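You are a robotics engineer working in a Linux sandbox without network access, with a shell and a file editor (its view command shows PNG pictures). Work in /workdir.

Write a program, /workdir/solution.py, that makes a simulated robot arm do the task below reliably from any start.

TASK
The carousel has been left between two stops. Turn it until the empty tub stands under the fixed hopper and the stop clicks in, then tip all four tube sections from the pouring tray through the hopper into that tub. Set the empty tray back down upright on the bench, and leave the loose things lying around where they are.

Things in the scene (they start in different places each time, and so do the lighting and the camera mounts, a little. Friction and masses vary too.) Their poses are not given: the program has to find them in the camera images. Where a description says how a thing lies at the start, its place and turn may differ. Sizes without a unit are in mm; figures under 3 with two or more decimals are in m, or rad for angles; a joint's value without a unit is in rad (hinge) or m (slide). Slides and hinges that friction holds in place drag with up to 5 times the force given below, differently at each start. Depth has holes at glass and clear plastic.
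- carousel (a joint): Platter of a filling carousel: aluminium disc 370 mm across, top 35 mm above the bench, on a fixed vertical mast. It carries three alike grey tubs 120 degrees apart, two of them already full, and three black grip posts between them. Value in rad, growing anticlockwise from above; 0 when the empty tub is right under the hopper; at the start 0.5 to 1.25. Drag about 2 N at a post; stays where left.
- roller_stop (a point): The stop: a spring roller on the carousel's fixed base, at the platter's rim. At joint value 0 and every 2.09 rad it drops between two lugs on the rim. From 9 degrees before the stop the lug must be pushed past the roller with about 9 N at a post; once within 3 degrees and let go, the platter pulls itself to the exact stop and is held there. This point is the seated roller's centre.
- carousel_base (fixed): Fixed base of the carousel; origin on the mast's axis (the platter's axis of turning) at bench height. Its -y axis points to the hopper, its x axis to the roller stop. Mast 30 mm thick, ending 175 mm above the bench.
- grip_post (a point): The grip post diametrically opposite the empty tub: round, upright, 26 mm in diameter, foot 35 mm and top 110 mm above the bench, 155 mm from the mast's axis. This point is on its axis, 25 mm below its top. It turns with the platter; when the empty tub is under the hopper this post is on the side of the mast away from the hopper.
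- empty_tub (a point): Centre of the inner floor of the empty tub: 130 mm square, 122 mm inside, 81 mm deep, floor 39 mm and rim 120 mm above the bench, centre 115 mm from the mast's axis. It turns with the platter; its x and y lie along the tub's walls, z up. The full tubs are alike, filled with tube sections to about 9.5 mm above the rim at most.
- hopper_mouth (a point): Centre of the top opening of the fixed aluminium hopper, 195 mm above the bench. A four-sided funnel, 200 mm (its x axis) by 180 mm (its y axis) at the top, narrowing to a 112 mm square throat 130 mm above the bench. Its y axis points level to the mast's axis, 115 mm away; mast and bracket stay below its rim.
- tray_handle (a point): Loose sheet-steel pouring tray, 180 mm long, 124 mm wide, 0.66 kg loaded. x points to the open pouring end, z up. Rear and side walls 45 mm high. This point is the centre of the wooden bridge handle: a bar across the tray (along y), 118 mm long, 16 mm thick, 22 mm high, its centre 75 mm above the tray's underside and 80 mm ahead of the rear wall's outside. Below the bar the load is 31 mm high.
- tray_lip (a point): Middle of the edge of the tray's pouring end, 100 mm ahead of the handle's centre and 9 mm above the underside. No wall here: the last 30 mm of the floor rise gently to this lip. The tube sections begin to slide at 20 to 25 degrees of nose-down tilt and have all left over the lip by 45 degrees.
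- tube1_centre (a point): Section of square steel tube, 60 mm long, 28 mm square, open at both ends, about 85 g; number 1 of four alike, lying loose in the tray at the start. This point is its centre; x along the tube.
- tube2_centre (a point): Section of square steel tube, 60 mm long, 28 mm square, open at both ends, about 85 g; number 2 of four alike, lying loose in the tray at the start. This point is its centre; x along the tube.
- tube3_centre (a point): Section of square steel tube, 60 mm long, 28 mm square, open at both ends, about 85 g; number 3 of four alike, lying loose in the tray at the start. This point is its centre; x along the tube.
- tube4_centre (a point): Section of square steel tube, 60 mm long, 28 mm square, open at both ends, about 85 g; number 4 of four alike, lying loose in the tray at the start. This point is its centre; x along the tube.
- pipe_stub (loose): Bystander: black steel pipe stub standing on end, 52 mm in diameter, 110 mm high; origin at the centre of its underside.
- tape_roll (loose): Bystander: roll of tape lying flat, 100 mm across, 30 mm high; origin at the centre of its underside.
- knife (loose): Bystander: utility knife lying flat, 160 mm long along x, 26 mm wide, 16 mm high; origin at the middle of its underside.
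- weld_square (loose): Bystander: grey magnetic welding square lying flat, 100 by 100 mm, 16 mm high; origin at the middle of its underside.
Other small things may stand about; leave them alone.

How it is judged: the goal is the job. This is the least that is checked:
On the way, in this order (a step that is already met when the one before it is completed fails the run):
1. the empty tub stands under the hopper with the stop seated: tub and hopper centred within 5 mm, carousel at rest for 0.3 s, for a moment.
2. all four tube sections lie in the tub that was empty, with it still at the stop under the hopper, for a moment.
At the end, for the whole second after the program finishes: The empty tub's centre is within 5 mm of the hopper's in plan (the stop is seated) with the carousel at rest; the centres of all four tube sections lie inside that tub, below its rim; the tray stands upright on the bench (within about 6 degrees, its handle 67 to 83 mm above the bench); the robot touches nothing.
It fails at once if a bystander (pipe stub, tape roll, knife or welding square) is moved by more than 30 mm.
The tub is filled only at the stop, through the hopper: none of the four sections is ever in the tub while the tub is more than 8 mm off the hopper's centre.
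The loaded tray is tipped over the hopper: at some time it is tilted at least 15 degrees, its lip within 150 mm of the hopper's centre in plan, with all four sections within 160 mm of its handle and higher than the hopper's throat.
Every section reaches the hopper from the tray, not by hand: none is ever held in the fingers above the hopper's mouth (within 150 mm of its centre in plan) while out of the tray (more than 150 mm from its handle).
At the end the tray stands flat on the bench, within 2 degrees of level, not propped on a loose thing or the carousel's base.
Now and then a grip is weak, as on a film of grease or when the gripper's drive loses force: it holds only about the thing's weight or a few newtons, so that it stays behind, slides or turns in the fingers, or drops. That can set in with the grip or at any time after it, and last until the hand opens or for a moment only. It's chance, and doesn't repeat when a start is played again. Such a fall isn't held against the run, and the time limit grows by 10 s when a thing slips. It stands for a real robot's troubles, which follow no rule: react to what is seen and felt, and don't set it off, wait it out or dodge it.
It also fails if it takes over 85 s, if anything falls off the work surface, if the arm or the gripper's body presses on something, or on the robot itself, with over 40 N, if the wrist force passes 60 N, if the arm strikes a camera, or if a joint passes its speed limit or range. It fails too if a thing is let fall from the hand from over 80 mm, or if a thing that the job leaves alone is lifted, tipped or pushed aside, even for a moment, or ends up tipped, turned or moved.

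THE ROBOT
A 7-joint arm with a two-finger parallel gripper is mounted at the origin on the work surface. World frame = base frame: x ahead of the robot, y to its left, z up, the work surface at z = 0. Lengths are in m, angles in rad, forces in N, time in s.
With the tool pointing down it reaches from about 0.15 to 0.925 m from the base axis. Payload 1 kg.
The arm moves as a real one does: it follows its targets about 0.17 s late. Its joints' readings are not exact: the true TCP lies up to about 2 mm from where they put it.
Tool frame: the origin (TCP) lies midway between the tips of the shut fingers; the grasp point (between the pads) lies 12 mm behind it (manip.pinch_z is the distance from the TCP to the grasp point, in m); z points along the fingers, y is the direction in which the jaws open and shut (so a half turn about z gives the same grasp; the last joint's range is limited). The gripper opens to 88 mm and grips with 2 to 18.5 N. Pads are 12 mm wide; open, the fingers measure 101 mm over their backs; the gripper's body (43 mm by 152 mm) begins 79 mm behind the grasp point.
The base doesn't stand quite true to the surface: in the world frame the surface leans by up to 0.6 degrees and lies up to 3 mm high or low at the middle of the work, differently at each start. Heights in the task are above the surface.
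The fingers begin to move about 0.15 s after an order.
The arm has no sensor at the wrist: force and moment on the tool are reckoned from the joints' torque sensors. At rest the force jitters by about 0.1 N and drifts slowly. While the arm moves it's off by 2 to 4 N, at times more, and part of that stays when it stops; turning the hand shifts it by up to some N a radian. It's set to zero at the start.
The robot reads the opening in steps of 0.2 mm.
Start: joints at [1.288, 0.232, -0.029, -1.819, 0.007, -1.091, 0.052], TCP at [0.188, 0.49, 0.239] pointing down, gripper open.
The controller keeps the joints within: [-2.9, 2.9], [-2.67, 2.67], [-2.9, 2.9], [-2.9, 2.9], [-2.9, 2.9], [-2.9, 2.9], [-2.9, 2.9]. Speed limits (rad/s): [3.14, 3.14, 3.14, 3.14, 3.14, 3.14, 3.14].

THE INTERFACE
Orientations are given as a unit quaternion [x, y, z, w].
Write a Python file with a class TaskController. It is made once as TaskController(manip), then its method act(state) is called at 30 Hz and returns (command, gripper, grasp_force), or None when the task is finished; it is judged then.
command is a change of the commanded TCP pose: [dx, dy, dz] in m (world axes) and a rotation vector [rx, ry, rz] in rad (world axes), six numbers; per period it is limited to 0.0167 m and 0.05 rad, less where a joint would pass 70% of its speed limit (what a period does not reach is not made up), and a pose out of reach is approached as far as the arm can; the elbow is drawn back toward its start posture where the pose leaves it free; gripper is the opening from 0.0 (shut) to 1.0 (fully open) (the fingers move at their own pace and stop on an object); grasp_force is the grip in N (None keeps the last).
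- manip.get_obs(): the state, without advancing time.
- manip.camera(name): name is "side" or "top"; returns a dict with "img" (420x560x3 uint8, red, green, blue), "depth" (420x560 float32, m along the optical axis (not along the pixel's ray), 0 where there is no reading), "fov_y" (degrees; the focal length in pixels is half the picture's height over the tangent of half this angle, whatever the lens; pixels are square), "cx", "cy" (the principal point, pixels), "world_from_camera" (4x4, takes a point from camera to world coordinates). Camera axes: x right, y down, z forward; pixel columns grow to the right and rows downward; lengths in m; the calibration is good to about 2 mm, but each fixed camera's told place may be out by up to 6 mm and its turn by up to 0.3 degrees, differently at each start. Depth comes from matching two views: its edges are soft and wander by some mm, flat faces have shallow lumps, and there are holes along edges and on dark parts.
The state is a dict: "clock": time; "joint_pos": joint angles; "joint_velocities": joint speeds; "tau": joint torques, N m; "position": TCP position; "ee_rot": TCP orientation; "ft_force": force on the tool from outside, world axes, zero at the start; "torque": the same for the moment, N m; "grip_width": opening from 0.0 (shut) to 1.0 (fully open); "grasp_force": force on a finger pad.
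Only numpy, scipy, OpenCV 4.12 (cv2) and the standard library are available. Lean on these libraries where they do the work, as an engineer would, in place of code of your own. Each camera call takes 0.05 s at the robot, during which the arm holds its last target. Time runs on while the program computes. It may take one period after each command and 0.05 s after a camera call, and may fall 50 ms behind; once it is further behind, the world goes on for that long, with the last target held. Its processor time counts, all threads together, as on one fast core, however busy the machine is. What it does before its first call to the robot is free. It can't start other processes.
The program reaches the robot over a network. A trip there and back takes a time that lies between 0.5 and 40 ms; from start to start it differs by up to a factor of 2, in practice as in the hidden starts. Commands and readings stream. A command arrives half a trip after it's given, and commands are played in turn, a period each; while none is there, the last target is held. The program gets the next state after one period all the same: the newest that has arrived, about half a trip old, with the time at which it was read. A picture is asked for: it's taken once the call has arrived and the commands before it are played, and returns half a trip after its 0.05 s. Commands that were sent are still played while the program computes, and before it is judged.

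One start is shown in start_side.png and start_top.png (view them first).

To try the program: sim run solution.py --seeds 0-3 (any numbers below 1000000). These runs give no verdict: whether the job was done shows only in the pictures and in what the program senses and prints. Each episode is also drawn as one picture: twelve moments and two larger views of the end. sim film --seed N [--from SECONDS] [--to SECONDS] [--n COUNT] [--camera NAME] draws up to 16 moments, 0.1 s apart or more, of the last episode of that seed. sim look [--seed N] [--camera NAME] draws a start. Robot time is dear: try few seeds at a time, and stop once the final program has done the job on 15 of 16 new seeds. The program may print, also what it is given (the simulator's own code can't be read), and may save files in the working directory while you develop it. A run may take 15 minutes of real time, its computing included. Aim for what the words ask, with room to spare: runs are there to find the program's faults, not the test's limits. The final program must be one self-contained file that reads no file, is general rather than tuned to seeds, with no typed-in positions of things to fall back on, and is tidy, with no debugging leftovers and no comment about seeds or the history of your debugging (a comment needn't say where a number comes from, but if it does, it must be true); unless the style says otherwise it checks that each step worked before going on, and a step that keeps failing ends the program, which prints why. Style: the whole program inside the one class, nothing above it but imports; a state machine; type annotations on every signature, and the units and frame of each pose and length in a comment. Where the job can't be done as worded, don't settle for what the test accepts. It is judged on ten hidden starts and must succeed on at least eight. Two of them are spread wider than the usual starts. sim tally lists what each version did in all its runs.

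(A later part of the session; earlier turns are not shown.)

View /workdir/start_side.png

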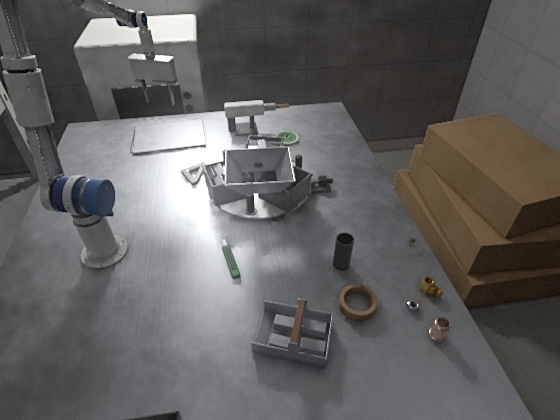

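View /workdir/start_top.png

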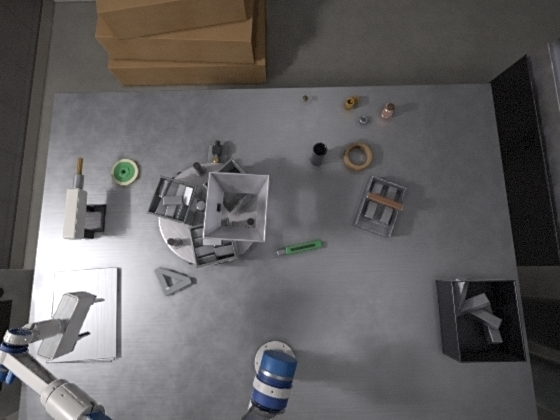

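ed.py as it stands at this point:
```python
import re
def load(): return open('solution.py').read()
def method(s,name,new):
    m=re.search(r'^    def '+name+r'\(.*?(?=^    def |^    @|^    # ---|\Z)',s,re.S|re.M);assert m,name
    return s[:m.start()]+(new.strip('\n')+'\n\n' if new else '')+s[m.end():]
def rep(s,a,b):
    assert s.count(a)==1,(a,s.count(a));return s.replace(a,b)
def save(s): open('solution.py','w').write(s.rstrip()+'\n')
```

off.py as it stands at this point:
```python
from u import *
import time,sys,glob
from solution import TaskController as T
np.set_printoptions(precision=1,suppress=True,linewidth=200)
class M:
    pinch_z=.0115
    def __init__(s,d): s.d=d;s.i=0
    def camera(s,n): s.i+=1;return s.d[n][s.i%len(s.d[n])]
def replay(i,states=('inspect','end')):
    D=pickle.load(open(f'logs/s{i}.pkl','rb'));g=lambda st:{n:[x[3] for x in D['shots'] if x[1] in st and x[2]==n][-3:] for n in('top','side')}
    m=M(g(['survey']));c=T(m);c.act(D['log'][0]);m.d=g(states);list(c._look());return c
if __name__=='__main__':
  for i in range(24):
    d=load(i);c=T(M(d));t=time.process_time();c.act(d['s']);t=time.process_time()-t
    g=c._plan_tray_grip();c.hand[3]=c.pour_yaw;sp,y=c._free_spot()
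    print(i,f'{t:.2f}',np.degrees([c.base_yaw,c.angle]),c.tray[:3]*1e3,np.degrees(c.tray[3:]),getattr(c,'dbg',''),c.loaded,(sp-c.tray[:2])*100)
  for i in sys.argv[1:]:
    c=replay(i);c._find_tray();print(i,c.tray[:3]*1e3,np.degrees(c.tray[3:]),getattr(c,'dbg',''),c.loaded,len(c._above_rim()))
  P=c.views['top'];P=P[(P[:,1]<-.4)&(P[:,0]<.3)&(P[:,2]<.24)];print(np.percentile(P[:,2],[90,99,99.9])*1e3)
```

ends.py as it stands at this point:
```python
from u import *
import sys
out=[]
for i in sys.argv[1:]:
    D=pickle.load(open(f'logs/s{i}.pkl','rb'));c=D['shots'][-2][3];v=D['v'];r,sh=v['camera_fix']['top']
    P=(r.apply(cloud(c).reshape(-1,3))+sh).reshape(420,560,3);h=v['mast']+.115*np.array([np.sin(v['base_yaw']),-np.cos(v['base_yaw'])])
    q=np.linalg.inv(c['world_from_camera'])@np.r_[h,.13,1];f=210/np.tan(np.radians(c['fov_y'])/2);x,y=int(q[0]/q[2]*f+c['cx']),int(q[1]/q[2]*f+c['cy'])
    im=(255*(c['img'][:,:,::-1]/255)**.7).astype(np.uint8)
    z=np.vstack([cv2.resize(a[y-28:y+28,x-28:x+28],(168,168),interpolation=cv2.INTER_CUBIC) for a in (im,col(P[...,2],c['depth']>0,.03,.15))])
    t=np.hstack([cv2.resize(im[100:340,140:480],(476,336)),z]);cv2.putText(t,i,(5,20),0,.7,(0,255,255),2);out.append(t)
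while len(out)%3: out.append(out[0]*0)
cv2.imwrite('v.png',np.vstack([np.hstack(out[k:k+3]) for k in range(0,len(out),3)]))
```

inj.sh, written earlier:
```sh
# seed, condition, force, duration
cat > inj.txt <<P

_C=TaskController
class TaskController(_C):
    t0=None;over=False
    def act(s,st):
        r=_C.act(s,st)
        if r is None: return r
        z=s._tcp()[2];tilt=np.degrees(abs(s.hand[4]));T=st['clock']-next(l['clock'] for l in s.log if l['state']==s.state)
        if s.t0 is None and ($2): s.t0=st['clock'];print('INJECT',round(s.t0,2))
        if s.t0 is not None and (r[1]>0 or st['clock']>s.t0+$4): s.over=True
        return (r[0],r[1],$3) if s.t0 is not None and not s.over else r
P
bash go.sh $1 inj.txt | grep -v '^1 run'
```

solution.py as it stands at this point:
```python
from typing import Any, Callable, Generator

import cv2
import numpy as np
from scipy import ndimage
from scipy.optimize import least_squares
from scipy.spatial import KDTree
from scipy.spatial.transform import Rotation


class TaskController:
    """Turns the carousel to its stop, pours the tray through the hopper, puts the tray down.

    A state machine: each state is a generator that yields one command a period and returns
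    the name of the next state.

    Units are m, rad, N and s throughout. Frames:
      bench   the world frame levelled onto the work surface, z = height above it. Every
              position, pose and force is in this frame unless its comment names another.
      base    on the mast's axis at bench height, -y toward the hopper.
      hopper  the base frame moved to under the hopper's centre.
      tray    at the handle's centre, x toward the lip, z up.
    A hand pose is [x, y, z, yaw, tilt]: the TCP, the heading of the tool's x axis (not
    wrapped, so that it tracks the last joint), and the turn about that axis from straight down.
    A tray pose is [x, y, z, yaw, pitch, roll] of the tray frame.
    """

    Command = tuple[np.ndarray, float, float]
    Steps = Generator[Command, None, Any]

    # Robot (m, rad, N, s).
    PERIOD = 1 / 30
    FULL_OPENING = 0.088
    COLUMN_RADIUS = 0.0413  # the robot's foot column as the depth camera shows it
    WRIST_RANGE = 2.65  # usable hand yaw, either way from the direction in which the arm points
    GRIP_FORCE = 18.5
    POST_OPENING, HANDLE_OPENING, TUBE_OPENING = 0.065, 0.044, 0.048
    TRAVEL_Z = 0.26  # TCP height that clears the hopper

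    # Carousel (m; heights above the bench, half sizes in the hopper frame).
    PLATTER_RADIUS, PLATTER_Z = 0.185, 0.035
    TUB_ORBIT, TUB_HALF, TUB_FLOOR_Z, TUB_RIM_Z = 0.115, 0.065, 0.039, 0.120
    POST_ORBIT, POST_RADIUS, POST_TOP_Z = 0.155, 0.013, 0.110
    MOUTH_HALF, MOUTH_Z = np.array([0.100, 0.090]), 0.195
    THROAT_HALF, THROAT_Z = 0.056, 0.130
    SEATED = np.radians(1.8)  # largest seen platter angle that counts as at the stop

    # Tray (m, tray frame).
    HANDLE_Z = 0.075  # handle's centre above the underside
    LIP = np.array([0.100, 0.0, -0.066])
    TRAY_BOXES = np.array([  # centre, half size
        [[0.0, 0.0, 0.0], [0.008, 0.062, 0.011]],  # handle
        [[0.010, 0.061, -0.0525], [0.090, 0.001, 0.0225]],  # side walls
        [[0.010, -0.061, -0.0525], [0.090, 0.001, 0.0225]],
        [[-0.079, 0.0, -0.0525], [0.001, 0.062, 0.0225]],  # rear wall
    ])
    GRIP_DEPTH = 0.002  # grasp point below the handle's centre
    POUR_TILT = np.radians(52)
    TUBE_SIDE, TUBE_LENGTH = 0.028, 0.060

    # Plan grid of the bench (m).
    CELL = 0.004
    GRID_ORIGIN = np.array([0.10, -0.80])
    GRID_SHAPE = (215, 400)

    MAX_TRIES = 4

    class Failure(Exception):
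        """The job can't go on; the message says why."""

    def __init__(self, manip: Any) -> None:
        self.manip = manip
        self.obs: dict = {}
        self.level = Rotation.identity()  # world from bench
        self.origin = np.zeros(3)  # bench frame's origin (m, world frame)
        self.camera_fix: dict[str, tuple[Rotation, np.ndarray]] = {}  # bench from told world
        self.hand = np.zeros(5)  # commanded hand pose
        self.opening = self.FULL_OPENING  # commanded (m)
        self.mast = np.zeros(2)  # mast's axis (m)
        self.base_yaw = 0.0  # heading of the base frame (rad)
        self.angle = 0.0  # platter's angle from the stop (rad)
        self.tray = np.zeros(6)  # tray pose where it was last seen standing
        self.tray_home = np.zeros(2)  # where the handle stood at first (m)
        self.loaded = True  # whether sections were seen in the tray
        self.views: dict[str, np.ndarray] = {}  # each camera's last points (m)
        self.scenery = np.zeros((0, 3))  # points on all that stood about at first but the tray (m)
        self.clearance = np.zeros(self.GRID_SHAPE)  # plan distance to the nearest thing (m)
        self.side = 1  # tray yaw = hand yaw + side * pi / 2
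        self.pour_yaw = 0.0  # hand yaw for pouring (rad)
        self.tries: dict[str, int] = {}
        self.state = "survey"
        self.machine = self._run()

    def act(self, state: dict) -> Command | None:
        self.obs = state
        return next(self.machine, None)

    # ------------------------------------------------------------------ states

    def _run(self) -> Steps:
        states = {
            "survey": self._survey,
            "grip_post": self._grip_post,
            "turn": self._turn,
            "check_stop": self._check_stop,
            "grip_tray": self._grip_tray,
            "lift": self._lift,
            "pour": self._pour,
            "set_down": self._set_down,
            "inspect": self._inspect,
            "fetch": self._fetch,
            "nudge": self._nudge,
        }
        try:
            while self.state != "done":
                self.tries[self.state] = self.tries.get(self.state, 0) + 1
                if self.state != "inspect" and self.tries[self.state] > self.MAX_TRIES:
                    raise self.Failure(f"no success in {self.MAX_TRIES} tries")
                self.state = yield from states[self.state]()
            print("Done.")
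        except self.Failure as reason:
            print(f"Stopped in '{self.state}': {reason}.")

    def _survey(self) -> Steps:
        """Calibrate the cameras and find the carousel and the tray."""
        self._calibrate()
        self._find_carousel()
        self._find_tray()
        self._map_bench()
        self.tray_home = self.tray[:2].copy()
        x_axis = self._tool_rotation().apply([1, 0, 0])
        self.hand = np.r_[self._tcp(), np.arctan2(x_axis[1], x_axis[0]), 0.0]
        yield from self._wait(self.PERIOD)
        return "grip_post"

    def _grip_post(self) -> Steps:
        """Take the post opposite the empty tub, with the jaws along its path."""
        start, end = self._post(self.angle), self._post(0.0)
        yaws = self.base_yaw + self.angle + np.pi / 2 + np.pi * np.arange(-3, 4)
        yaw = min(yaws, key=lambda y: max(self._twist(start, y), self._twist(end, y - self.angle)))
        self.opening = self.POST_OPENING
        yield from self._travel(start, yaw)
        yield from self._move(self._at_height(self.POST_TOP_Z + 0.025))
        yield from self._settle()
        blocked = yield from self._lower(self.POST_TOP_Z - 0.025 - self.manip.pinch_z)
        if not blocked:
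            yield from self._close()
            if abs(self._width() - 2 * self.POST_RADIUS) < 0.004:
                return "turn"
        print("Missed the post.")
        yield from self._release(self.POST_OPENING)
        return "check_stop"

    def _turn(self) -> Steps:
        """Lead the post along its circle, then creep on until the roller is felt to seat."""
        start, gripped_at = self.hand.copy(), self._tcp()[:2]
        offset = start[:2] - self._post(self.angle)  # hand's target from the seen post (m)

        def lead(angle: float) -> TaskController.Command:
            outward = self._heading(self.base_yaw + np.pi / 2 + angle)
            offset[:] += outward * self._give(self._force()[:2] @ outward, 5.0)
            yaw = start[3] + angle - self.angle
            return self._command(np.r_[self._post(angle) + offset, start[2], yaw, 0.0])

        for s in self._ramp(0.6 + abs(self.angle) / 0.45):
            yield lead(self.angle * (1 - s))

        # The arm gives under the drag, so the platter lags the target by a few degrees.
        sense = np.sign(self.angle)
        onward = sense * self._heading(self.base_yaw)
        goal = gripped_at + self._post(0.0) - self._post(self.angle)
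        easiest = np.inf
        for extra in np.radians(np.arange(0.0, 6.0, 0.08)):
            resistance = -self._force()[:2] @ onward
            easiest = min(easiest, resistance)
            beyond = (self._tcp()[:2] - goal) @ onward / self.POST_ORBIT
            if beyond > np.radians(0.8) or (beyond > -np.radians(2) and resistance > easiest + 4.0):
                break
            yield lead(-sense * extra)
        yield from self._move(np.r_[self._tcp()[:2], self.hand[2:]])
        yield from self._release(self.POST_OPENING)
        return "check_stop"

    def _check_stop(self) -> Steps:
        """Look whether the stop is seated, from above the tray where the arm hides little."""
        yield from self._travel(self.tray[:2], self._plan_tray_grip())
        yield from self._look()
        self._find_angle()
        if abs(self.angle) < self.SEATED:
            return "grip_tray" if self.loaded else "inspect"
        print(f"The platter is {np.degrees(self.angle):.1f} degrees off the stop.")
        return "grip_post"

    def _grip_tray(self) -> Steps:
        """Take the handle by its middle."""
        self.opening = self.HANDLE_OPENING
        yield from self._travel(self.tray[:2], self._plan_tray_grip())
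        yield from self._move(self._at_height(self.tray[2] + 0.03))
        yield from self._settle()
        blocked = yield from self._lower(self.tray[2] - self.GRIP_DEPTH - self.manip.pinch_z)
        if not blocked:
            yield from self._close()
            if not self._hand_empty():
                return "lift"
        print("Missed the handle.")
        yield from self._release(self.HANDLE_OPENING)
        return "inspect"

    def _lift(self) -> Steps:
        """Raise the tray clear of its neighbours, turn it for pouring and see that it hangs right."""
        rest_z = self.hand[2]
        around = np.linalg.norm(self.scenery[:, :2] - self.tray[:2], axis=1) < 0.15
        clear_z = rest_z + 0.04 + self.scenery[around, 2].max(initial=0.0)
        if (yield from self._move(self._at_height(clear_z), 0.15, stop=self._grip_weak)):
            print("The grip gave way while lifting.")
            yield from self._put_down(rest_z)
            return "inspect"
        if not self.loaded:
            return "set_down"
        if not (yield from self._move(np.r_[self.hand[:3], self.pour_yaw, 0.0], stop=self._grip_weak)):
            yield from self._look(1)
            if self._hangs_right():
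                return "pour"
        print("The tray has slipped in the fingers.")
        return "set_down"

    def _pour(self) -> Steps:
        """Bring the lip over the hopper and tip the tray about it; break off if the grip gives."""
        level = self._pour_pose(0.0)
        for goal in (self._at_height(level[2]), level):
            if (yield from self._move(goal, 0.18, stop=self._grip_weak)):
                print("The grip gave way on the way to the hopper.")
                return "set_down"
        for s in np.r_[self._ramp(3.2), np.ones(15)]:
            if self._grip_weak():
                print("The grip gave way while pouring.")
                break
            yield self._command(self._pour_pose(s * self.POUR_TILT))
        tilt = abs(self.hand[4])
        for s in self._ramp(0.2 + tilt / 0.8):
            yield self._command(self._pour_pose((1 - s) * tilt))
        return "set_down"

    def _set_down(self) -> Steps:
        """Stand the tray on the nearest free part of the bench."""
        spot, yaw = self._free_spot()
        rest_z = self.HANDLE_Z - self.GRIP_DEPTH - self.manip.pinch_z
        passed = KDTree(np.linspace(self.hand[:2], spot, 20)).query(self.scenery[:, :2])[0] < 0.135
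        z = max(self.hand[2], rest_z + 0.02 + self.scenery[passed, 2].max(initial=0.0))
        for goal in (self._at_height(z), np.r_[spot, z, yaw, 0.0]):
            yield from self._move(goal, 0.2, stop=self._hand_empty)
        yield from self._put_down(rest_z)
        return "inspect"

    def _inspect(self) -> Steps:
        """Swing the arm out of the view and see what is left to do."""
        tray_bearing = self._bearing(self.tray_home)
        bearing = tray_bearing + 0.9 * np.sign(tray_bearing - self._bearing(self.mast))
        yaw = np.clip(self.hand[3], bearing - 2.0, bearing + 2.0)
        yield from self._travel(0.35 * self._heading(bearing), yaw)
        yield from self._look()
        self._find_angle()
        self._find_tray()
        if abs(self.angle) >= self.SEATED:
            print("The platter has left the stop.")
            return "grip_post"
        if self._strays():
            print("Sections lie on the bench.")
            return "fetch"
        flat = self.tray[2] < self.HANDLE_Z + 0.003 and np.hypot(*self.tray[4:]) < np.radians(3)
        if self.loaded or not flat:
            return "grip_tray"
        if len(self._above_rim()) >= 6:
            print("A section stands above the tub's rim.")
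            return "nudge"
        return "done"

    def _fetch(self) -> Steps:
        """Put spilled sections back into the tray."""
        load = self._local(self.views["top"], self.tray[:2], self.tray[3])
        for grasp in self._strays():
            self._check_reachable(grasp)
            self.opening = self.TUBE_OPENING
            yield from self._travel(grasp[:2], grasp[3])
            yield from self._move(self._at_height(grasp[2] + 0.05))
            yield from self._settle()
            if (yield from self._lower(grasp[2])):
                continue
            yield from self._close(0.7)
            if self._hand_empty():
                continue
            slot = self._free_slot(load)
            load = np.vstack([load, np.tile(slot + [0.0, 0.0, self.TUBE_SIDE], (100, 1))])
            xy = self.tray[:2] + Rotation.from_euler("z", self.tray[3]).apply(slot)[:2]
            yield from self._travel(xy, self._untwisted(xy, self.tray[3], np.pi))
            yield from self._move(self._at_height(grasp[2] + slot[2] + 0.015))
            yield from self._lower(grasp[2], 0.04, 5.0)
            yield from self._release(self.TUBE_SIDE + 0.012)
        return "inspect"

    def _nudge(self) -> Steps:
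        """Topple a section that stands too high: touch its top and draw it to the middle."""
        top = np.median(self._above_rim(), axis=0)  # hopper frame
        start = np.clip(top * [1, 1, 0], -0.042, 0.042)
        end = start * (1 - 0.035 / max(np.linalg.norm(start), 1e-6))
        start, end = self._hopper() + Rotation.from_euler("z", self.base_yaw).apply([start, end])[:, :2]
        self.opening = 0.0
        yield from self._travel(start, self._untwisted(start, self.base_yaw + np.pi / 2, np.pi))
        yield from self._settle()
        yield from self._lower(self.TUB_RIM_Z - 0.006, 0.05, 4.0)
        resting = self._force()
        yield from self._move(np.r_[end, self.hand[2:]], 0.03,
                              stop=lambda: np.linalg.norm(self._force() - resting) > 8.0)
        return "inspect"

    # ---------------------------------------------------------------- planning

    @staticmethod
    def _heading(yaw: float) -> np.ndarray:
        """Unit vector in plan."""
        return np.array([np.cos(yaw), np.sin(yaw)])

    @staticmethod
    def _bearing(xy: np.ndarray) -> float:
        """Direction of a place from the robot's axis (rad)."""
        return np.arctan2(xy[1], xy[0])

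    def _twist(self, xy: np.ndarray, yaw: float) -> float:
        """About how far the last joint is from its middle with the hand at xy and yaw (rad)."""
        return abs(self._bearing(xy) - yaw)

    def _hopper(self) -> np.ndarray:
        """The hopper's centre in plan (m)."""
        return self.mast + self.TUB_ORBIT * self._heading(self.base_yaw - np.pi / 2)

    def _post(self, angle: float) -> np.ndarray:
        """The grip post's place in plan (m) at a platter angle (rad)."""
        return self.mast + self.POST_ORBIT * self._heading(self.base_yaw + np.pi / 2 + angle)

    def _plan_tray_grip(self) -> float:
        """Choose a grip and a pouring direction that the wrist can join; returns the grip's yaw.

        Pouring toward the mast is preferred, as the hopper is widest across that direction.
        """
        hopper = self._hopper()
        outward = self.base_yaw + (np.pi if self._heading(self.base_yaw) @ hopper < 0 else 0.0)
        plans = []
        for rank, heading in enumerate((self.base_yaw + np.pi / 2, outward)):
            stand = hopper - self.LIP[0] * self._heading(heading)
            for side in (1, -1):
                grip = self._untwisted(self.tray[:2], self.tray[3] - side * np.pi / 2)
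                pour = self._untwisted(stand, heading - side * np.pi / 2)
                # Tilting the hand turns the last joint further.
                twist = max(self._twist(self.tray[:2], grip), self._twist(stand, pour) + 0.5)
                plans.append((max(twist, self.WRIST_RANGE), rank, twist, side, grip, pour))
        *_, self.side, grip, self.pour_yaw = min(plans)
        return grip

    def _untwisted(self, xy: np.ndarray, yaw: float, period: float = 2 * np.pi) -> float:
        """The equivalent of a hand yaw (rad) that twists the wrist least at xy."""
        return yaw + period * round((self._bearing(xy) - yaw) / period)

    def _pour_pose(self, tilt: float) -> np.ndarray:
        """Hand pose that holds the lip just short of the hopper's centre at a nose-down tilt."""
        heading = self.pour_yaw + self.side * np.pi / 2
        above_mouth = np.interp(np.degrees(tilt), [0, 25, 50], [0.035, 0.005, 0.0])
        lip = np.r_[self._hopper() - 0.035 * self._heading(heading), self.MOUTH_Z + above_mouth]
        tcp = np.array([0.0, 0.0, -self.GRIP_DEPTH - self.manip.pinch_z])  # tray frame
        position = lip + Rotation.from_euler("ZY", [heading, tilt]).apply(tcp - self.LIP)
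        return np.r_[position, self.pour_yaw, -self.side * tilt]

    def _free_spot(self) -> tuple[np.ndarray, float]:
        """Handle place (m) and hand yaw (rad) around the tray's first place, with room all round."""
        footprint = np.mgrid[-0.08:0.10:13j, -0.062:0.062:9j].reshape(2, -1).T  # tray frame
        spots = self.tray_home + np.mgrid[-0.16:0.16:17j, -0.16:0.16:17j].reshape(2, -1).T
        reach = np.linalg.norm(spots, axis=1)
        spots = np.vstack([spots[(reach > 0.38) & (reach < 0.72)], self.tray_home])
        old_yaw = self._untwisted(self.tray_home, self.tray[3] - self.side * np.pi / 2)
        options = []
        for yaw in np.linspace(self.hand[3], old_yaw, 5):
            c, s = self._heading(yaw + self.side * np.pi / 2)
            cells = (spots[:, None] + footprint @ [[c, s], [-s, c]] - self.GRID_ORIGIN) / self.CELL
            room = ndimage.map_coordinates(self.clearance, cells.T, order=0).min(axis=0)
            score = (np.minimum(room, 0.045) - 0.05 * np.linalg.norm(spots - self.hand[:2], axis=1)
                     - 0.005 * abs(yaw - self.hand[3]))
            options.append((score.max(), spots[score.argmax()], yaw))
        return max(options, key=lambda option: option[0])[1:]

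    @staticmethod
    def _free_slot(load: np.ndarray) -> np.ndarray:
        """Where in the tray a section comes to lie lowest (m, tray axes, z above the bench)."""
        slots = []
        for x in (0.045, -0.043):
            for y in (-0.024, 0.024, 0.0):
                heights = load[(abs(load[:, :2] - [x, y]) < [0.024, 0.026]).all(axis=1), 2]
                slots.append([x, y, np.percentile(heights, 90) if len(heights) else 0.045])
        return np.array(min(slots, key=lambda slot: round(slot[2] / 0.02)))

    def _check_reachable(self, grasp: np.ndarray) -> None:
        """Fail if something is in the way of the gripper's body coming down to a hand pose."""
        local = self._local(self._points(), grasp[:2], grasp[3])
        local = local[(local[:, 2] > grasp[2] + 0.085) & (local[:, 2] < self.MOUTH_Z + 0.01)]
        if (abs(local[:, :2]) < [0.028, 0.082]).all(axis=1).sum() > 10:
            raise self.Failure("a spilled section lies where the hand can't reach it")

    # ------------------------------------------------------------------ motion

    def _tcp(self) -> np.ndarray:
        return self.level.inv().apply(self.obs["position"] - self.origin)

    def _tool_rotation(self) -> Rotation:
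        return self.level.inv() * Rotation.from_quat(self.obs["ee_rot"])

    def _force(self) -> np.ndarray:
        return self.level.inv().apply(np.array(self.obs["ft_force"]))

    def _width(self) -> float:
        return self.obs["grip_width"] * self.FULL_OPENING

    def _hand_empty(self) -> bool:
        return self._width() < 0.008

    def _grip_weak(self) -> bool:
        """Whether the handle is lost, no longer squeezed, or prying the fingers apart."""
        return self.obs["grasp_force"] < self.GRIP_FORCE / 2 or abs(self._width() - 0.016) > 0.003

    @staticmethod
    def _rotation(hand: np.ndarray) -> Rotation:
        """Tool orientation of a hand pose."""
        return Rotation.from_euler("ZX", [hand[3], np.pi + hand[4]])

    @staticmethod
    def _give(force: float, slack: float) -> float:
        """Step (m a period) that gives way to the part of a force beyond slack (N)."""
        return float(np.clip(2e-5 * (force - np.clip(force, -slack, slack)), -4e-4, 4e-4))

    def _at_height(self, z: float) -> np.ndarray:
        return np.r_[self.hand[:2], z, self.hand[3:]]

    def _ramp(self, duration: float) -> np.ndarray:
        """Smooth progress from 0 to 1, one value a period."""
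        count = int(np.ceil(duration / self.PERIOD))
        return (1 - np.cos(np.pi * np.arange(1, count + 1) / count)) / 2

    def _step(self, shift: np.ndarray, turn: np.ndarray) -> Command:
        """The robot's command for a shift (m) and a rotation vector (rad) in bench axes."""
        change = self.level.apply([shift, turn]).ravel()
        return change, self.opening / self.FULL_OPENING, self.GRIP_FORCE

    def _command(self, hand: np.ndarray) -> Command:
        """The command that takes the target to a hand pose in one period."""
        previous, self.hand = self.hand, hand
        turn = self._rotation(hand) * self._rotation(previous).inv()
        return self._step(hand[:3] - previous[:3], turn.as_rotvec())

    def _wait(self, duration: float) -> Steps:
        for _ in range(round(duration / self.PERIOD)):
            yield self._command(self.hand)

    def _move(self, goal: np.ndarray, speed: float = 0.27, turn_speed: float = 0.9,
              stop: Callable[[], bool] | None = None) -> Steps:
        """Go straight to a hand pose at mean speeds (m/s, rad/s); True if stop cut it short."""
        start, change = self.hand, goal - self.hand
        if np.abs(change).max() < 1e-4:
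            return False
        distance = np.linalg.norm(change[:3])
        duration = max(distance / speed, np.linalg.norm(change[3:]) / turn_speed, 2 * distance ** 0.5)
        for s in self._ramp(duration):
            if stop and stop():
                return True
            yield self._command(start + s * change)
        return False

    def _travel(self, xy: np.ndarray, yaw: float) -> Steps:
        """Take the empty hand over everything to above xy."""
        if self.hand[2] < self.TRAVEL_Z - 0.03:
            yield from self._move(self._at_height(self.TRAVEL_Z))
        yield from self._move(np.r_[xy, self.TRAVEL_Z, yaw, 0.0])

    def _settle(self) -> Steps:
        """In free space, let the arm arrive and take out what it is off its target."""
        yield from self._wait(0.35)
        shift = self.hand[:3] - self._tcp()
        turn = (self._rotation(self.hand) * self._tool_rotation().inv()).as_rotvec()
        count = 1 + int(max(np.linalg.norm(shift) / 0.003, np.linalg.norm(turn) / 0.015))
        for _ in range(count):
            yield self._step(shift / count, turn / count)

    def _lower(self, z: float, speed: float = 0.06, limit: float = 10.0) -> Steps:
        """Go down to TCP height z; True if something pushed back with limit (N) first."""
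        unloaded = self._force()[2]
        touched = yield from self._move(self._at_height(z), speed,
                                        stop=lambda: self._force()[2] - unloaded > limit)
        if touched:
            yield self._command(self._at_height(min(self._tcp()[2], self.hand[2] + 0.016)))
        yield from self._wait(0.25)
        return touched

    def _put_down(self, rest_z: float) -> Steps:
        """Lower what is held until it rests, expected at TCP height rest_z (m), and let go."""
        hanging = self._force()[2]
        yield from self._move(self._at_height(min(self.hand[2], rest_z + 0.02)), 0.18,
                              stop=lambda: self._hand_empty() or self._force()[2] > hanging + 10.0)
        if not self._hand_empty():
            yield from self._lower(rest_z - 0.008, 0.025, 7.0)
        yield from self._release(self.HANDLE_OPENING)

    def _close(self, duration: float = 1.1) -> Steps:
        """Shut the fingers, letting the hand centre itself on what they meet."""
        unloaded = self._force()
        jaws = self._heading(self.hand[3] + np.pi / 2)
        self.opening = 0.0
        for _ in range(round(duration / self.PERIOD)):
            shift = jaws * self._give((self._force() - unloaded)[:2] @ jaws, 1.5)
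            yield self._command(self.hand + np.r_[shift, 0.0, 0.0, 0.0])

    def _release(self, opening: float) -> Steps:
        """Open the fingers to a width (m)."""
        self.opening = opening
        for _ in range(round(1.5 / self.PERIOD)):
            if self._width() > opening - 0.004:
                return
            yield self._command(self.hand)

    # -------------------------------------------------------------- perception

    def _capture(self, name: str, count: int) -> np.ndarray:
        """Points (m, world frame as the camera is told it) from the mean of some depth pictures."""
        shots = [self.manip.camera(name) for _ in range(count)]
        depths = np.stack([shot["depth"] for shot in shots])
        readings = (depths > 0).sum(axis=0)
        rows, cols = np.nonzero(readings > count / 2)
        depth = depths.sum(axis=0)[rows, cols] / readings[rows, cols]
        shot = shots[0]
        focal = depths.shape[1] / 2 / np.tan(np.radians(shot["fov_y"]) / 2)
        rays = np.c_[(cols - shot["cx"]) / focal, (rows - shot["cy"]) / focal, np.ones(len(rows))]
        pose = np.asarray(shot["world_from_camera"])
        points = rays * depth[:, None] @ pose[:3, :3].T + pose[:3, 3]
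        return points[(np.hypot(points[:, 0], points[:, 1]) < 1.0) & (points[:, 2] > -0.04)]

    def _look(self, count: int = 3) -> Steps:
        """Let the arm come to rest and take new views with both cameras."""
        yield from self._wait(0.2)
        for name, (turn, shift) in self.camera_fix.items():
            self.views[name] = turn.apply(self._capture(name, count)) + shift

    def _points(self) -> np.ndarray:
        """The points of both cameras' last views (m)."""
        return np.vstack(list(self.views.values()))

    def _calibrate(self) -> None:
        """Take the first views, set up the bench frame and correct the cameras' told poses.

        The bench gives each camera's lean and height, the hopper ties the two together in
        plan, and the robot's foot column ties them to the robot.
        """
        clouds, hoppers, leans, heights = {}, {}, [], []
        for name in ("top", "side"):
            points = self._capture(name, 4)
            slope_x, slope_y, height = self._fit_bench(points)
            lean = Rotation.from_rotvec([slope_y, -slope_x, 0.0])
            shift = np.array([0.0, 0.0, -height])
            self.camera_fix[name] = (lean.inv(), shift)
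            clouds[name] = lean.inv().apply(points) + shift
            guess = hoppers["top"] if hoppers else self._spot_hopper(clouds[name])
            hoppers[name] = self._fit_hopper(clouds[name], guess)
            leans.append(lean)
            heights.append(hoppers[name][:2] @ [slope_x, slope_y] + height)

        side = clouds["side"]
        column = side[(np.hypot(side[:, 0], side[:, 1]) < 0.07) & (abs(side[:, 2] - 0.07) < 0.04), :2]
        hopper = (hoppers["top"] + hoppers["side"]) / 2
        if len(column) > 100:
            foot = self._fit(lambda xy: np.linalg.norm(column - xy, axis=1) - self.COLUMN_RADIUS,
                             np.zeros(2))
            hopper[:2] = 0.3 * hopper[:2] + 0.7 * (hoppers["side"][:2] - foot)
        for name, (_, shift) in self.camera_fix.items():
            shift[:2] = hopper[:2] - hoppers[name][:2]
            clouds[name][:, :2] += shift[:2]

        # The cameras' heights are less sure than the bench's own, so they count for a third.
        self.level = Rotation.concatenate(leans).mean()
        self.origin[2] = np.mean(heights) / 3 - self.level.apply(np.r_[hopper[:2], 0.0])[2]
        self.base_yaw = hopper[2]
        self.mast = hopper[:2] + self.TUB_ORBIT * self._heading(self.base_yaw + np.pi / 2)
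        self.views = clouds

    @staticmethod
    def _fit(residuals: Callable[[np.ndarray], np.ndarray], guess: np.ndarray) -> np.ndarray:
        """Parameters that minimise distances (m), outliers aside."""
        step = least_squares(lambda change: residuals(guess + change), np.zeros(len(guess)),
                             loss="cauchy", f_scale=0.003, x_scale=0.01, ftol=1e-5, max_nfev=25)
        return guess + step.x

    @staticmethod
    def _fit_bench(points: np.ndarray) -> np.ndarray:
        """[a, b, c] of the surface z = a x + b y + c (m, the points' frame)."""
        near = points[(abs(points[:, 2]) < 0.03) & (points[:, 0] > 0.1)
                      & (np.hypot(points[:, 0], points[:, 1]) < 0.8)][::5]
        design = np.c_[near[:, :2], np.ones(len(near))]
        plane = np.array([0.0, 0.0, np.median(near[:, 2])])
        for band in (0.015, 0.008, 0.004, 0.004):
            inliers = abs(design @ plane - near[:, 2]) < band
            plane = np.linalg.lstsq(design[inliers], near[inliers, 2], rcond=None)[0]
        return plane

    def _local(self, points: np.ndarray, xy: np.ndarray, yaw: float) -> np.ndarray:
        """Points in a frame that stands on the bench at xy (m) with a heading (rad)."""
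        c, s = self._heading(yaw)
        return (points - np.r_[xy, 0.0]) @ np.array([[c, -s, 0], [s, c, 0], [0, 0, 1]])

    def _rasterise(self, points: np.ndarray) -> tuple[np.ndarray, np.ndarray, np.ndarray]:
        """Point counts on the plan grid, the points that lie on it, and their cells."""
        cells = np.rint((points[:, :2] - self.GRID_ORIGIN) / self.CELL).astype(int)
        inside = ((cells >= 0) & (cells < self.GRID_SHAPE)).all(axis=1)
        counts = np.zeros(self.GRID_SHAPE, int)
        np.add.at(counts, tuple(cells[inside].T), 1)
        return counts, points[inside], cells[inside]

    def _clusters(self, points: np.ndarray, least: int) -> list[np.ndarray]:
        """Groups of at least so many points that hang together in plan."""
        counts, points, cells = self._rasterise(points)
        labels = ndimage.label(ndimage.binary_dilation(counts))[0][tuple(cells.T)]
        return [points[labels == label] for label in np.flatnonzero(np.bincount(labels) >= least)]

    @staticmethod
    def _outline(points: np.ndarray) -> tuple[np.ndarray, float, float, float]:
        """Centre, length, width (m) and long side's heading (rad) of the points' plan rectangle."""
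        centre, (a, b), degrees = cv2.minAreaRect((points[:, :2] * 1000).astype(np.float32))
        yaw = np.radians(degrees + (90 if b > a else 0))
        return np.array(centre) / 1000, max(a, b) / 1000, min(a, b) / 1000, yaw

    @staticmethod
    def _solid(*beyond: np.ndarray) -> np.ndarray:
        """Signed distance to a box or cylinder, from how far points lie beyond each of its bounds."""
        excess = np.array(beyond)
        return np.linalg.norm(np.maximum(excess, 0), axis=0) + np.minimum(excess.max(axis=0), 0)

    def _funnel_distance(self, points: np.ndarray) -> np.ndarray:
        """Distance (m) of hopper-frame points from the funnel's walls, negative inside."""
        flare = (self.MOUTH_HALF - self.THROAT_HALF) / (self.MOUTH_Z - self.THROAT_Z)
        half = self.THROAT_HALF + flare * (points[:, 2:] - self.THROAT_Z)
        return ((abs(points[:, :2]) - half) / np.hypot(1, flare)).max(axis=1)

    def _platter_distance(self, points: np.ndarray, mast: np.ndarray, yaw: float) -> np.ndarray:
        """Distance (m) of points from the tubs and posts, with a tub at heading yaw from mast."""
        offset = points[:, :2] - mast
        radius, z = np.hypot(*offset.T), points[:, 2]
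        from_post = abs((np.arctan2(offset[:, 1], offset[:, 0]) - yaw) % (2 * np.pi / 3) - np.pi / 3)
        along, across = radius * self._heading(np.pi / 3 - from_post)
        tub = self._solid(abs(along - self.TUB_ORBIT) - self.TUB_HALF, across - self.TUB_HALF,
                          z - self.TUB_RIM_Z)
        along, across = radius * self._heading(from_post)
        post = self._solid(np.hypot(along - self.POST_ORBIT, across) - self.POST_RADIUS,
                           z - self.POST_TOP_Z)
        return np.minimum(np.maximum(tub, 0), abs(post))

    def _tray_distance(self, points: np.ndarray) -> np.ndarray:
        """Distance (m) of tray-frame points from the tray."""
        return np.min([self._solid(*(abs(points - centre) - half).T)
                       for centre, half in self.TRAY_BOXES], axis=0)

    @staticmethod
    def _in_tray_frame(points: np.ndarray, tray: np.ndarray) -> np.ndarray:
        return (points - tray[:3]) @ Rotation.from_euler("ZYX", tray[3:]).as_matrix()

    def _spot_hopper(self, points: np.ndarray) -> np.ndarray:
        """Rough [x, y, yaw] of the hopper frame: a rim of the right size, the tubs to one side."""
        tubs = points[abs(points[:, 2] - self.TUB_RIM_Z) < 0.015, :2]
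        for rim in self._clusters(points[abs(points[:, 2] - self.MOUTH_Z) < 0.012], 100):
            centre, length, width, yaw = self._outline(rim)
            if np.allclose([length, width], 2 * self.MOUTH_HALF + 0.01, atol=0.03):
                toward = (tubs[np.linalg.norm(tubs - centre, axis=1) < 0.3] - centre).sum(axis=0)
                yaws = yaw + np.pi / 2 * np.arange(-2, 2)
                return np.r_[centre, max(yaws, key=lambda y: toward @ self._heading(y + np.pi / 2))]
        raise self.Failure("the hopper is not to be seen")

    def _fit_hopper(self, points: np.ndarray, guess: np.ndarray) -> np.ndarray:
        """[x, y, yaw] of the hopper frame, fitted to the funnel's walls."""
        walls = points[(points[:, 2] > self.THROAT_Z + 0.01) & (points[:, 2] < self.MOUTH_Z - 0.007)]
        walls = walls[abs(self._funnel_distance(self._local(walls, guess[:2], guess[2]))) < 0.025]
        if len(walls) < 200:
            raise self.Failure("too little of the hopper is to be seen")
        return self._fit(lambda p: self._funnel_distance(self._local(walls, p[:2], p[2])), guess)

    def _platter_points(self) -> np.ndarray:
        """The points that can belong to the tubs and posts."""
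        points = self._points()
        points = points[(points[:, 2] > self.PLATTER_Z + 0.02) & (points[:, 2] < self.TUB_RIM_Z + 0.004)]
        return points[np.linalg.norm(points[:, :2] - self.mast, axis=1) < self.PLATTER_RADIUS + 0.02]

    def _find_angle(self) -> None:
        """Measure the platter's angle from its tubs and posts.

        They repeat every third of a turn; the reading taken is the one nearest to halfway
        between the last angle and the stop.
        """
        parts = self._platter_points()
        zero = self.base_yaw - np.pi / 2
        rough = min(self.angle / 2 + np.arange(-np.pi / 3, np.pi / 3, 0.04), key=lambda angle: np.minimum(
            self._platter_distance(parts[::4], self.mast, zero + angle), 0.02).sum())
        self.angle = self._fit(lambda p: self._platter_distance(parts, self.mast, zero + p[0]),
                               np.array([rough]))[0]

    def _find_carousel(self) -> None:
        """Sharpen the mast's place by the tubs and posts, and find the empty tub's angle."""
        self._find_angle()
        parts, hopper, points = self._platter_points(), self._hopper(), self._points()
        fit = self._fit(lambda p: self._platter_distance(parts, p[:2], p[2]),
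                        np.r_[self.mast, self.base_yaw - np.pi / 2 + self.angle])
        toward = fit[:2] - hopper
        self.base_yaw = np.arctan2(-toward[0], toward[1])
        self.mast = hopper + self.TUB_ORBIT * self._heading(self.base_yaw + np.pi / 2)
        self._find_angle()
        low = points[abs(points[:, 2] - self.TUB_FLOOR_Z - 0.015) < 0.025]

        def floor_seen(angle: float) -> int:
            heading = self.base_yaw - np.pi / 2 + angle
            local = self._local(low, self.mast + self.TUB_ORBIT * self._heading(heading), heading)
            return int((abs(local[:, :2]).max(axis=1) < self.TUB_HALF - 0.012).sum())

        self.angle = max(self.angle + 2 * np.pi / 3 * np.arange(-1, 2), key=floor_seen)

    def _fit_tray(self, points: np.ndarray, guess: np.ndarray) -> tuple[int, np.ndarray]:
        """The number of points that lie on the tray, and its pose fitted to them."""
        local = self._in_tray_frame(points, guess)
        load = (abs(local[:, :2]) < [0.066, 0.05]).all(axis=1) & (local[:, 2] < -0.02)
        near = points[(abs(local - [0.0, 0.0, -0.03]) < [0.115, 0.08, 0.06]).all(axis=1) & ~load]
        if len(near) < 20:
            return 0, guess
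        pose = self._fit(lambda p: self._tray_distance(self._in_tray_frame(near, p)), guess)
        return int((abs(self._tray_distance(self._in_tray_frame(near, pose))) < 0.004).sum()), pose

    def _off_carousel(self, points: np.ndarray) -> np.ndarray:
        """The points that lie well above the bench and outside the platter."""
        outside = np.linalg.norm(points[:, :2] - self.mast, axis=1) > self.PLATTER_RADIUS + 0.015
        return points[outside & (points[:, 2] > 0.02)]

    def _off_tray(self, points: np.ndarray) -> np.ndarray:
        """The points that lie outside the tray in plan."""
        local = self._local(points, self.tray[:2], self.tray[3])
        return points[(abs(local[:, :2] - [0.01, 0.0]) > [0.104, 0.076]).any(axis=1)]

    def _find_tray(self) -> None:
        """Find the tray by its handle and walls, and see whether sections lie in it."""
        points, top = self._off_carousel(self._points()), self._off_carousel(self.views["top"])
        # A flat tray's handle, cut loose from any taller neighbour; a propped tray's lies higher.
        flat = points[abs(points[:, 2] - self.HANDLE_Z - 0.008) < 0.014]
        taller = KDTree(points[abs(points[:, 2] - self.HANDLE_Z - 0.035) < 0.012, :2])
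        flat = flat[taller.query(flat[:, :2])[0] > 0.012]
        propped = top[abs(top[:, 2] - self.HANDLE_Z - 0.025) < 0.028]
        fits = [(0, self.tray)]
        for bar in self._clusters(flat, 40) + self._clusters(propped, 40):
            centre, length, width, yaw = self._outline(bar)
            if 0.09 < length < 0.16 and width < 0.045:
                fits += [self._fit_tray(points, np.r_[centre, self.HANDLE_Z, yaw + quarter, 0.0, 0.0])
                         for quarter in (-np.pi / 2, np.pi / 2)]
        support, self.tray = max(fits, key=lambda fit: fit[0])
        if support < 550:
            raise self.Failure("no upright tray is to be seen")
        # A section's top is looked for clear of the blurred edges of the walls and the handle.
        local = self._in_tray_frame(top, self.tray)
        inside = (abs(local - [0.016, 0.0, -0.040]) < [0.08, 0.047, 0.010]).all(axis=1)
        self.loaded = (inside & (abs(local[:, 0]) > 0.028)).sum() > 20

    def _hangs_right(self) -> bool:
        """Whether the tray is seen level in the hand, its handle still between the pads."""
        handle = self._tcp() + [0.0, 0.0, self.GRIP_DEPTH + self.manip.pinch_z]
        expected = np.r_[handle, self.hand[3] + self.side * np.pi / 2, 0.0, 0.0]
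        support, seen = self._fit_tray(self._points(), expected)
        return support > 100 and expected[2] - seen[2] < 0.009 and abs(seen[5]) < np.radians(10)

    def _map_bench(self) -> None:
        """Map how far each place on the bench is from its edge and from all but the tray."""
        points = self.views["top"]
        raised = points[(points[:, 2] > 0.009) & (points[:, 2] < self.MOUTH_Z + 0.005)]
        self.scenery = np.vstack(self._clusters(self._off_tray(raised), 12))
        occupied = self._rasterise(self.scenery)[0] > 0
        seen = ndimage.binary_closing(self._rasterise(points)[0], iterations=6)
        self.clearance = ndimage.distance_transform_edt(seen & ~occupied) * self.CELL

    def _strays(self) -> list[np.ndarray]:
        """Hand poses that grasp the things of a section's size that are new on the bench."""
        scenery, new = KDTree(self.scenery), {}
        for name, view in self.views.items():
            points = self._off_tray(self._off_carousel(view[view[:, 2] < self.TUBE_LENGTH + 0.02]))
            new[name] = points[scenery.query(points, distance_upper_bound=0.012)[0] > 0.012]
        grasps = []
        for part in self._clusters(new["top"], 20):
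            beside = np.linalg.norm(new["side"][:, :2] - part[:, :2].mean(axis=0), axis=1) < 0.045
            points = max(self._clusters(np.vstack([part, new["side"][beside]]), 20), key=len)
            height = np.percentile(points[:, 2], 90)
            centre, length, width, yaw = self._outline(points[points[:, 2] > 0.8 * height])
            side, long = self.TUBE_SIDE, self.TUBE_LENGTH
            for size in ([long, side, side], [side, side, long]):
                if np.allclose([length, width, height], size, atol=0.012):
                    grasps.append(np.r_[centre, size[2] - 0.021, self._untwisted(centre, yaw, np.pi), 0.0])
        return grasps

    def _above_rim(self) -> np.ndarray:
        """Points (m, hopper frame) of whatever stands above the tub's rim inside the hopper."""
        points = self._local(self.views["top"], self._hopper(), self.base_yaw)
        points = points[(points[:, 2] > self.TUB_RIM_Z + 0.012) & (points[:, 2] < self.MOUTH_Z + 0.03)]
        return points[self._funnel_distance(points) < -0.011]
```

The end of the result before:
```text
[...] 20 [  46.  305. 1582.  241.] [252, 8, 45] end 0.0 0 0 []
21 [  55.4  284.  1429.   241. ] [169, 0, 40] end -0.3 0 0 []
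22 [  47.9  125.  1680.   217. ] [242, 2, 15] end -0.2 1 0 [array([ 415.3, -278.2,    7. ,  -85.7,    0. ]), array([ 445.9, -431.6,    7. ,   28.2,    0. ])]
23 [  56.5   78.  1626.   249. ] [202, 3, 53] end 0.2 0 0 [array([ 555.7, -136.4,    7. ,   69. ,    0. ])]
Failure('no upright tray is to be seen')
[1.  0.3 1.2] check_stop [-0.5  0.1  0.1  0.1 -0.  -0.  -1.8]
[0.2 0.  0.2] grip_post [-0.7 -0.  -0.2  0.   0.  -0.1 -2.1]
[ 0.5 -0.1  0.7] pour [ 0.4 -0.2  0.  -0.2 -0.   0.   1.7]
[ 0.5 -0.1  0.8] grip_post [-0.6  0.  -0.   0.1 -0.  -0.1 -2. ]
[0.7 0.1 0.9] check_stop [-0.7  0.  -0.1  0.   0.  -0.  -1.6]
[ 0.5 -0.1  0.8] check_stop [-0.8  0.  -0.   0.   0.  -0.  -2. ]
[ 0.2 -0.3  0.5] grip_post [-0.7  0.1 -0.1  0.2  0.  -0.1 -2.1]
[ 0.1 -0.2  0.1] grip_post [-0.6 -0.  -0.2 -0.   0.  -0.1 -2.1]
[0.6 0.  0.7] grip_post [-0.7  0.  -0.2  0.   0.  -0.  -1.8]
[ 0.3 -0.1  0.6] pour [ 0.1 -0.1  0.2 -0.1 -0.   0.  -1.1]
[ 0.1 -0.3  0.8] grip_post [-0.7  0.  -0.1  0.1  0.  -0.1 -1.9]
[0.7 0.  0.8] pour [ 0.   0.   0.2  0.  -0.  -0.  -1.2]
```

```bash
cd /workdir; cat > e5.py <<'E'
from ed import *
s=load()
a=s.index("        low = points[abs(points[:, 2] - self.TUB_FLOOR_Z");b=s.index("    def _fit_tray")
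s=s[:a]+'''
        def emptiness(angle: float) -> int:
            heading = self.base_yaw - np.pi / 2 + angle
            local = self._local(points, self.mast + self.TUB_ORBIT * self._heading(heading), heading)
            z = local[abs(local[:, :2]).max(axis=1) < self.TUB_HALF - 0.015, 2]
            return int((z < self.TUB_FLOOR_Z + 0.04).sum() - (abs(z - self.TUB_RIM_Z + 0.01) < 0.015).sum())

        self.angle = max(self.angle + 2 * np.pi / 3 * np.arange(-1, 2), key=emptiness)

'''+s[b:]
s=method(s,'_move','''
    def _move(self, goal: np.ndarray, speed: float = 0.27,
              stop: Callable[[], bool] | None = None) -> Steps:
        """Go straight to a hand pose at a mean speed (m/s); True if stop cut it short."""
        start, change = self.hand, goal - self.hand
        if np.abs(change).max() < 1e-4:
            return False
        distance = np.linalg.norm(change[:3])
        twist = change[3] - self._bearing(goal) + self._bearing(start)
        duration = max(distance / speed, 2 * np.sqrt(distance), abs(change[3]) / 0.9, abs(twist) / 1.1)
        for s in self._ramp(duration):
            if stop and stop():
                return True
            yield self._command(start + s * change)
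        return False
''')
s=rep(s,"count = int(np.ceil(duration / self.PERIOD))","count = 1 + int(duration / self.PERIOD)")
save(s)
E
python3 e5.py; OMP_NUM_THREADS=1 python3 off.py 2>/dev/null| cut -c1-24 | tr '\n' ';'; echo
bash inj.sh 22 "s.state=='pour' and T>1.6" 2.0 99; bash inj.sh 25 "s.state=='pour' and T>1.0" 2.0 99; bash inj.sh 26 "s.state=='set_down' and T>.7" 2.0 99; bash inj.sh 27 "s.state=='turn'" 2.0 99;  bash inj.sh 28 "s.state=='lift' and T>.7" 2.0 0.15; bash inj.sh 29 "s.state=='pour' and tilt>3" 3.3 99; python3 ends.py 22 25 26 27 28 29
```

View /workdir/v.png

```text
0 0.52 [-17.1  63.9] [ 4;1 0.53 [16.  41.3] [ 536;2 0.53 [-14.5  54.9] [ 4;3 0.52 [ 3.1 32.3] [ 409;4 0.37 [-14.6  54.9] [ 3;5 0.60 [-8.8 29. ] [ 466;6 0.48 [-9.  61.9] [ 605;7 0.55 [-9.1 41.3] [ 561;8 0.66 [10.1 65.7] [ 479;9 0.53 [ 9.1 59.9] [ 627;10 0.41 [-12.   50.4] [ ;11 0.32 [-16.3  35.4] [ ;12 0.31 [-11.2  43.8] [ ;13 0.30 [ 8.4 52. ] [ 54;14 0.30 [13.  55.5] [ 55;15 0.30 [-15.8  53.4] [ ;16 0.31 [-5.1 55.1] [ 44;17 0.54 [-4.7 37.9] [ 46;18 0.39 [-14.5  70.2] [ ;19 0.29 [-15.  42.] [ 61;20 0.32 [ 1. 46.] [ 417.;21 0.30 [-14.   55.4] [ ;22 0.46 [ 5.4 47.9] [ 56;23 0.51 [-13.3  56.5] [ ;[ 92.6 114.7 118.6];
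seed 22: ran (45.13 s, 0.38 s of it while the program computed)
  peaks (forces smoothed over 0.04 s; joint_speed as a share of its limit): {'wrist_N': 17.27, 'joint_speed': 0.56}
  printed:
    0.0 survey ang 48.0 | 0.7 grip_post ang 48.0 | 6.2 turn ang 48.0 | 9.7 check_stop ang 48.0 | 13.7 grip_tray ang -0.0 | 17.3 lift ang -0.0 | 18.6 pour ang -0.0 | INJECT 20.2
    The grip gave way on the way to the hopper.
    20.2 set_down ang -0.0 | 20.8 inspect ang -0.0 | 23.0 grip_tray ang -0.2 | 28.8 lift ang -0.2 | 30.8 pour ang -0.2 | 36.8 set_down ang -0.2 | 40.1 inspect ang -0.2 | Done.
    43.2 done ang -0.0 | KEY 231116
seed 22 drawn, picture: /workdir/pics/film_50_22.png
seed 25: ran (58.08 s, 0.56 s of it while the program computed)
  peaks (forces smoothed over 0.04 s; joint_speed as a share of its limit): {'wrist_N': 49.66, 'joint_speed': 0.54}
  printed:
    0.0 survey ang 28.7 | 0.6 grip_post ang 28.7 | 5.3 turn ang 28.7 | 8.3 check_stop ang 28.7 | 14.1 grip_tray ang -0.1 | 17.7 lift ang -0.1 | 21.4 pour ang -0.1 | INJECT 22.39
    The grip gave way on the way to the hopper.
    22.4 set_down ang -0.1 | 23.0 inspect ang -0.1 | Sections lie on the bench.
    24.6 fetch ang -0.1 | 34.0 inspect ang -0.1 | 36.5 grip_tray ang -0.1 | 42.0 lift ang -0.1 | 42.8 pour ang -0.1 | 50.1 set_down ang -0.1 | 53.5 inspect ang -0.1 | Done.
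    56.2 done ang -0.2 | KEY 472768
seed 25 drawn, picture: /workdir/pics/film_51_25.png
seed 26: ran (34.78 s, 0.36 s of it while the program computed)
  peaks (forces smoothed over 0.04 s; joint_speed as a share of its limit): {'wrist_N': 16.46, 'joint_speed': 0.57}
  printed:
    0.0 survey ang 63.6 | 0.6 grip_post ang 63.6 | 5.9 turn ang 63.6 | 10.2 check_stop ang 63.6 | 14.1 grip_tray ang 0.7 | 17.7 lift ang 0.7 | 18.9 pour ang 0.7 | 26.4 set_down ang 0.7 | INJECT 27.12
    29.8 inspect ang 0.7 | Done.
    32.9 done ang 0.5 | KEY 926936
seed 26 drawn, picture: /workdir/pics/film_52_26.png
seed 27: ran (35.26 s, 0.42 s of it while the program computed)
  peaks (forces smoothed over 0.04 s; joint_speed as a share of its limit): {'wrist_N': 24.12, 'joint_speed': 0.56}
  printed:
    0.0 survey ang 68.5 | 0.8 grip_post ang 68.5 | 6.2 turn ang 68.5 | INJECT 6.24
    10.3 check_stop ang 68.5 | 14.4 grip_tray ang -0.2 | 18.0 lift ang -0.2 | 19.4 pour ang -0.2 | 26.8 set_down ang -0.2 | 30.4 inspect ang -0.2 | Done.
    33.4 done ang -0.2 | KEY 922237
seed 27 drawn, picture: /workdir/pics/film_53_27.png
seed 28: ran (59.23 s, 0.59 s of it while the program computed)
  peaks (forces smoothed over 0.04 s; joint_speed as a share of its limit): {'wrist_N': 17.98, 'joint_speed': 0.54}
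  printed:
    0.0 survey ang 30.4 | 0.6 grip_post ang 30.4 | 5.7 turn ang 30.4 | 8.6 check_stop ang 30.4 | 14.6 grip_tray ang -0.2 | 18.2 lift ang -0.2 | INJECT 18.91
    The grip gave way while lifting.
    19.5 inspect ang -0.2 | Sections lie on the bench.
    22.0 fetch ang -0.2 | 31.1 inspect ang -0.2 | 33.9 grip_tray ang -0.3 | 39.8 lift ang -0.3 | 44.8 pour ang -0.3 | 51.0 set_down ang -0.3 | 54.5 inspect ang -0.3 | Done.
    57.2 done ang -0.4 | KEY 98265
seed 28 drawn, picture: /workdir/pics/film_54_28.png
seed 29: ran (60.35 s, 0.7 s of it while the program computed)
  peaks (forces smoothed over 0.04 s; joint_speed as a share of its limit): {'wrist_N': 18.14, 'joint_speed': 0.53}
  printed:
    0.0 survey ang 34.5 | 0.7 grip_post ang 34.5 | 5.9 turn ang 34.5 | 8.6 check_stop ang 34.5 | 13.9 grip_tray ang 0.2 | 17.5 lift ang 0.2 | The grip gave way while lifting.
    18.5 inspect ang 0.2 | 21.1 grip_tray ang 0.3 | 26.5 lift ang 0.3 | 30.7 pour ang 0.3 | INJECT 32.23
    The grip gave way while pouring.
    32.5 set_down ang 0.3 | 35.9 inspect ang 0.3 | 38.8 grip_tray ang 0.3 | 44.3 lift ang 0.3 | 45.0 pour ang 0.3 | 52.0 set_down ang 0.3 | 55.5 inspect ang 0.3 | Done.
    58.4 done ang 0.4 | KEY 165546
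seed 29 drawn, picture: /workdir/pics/film_55_29.png
```

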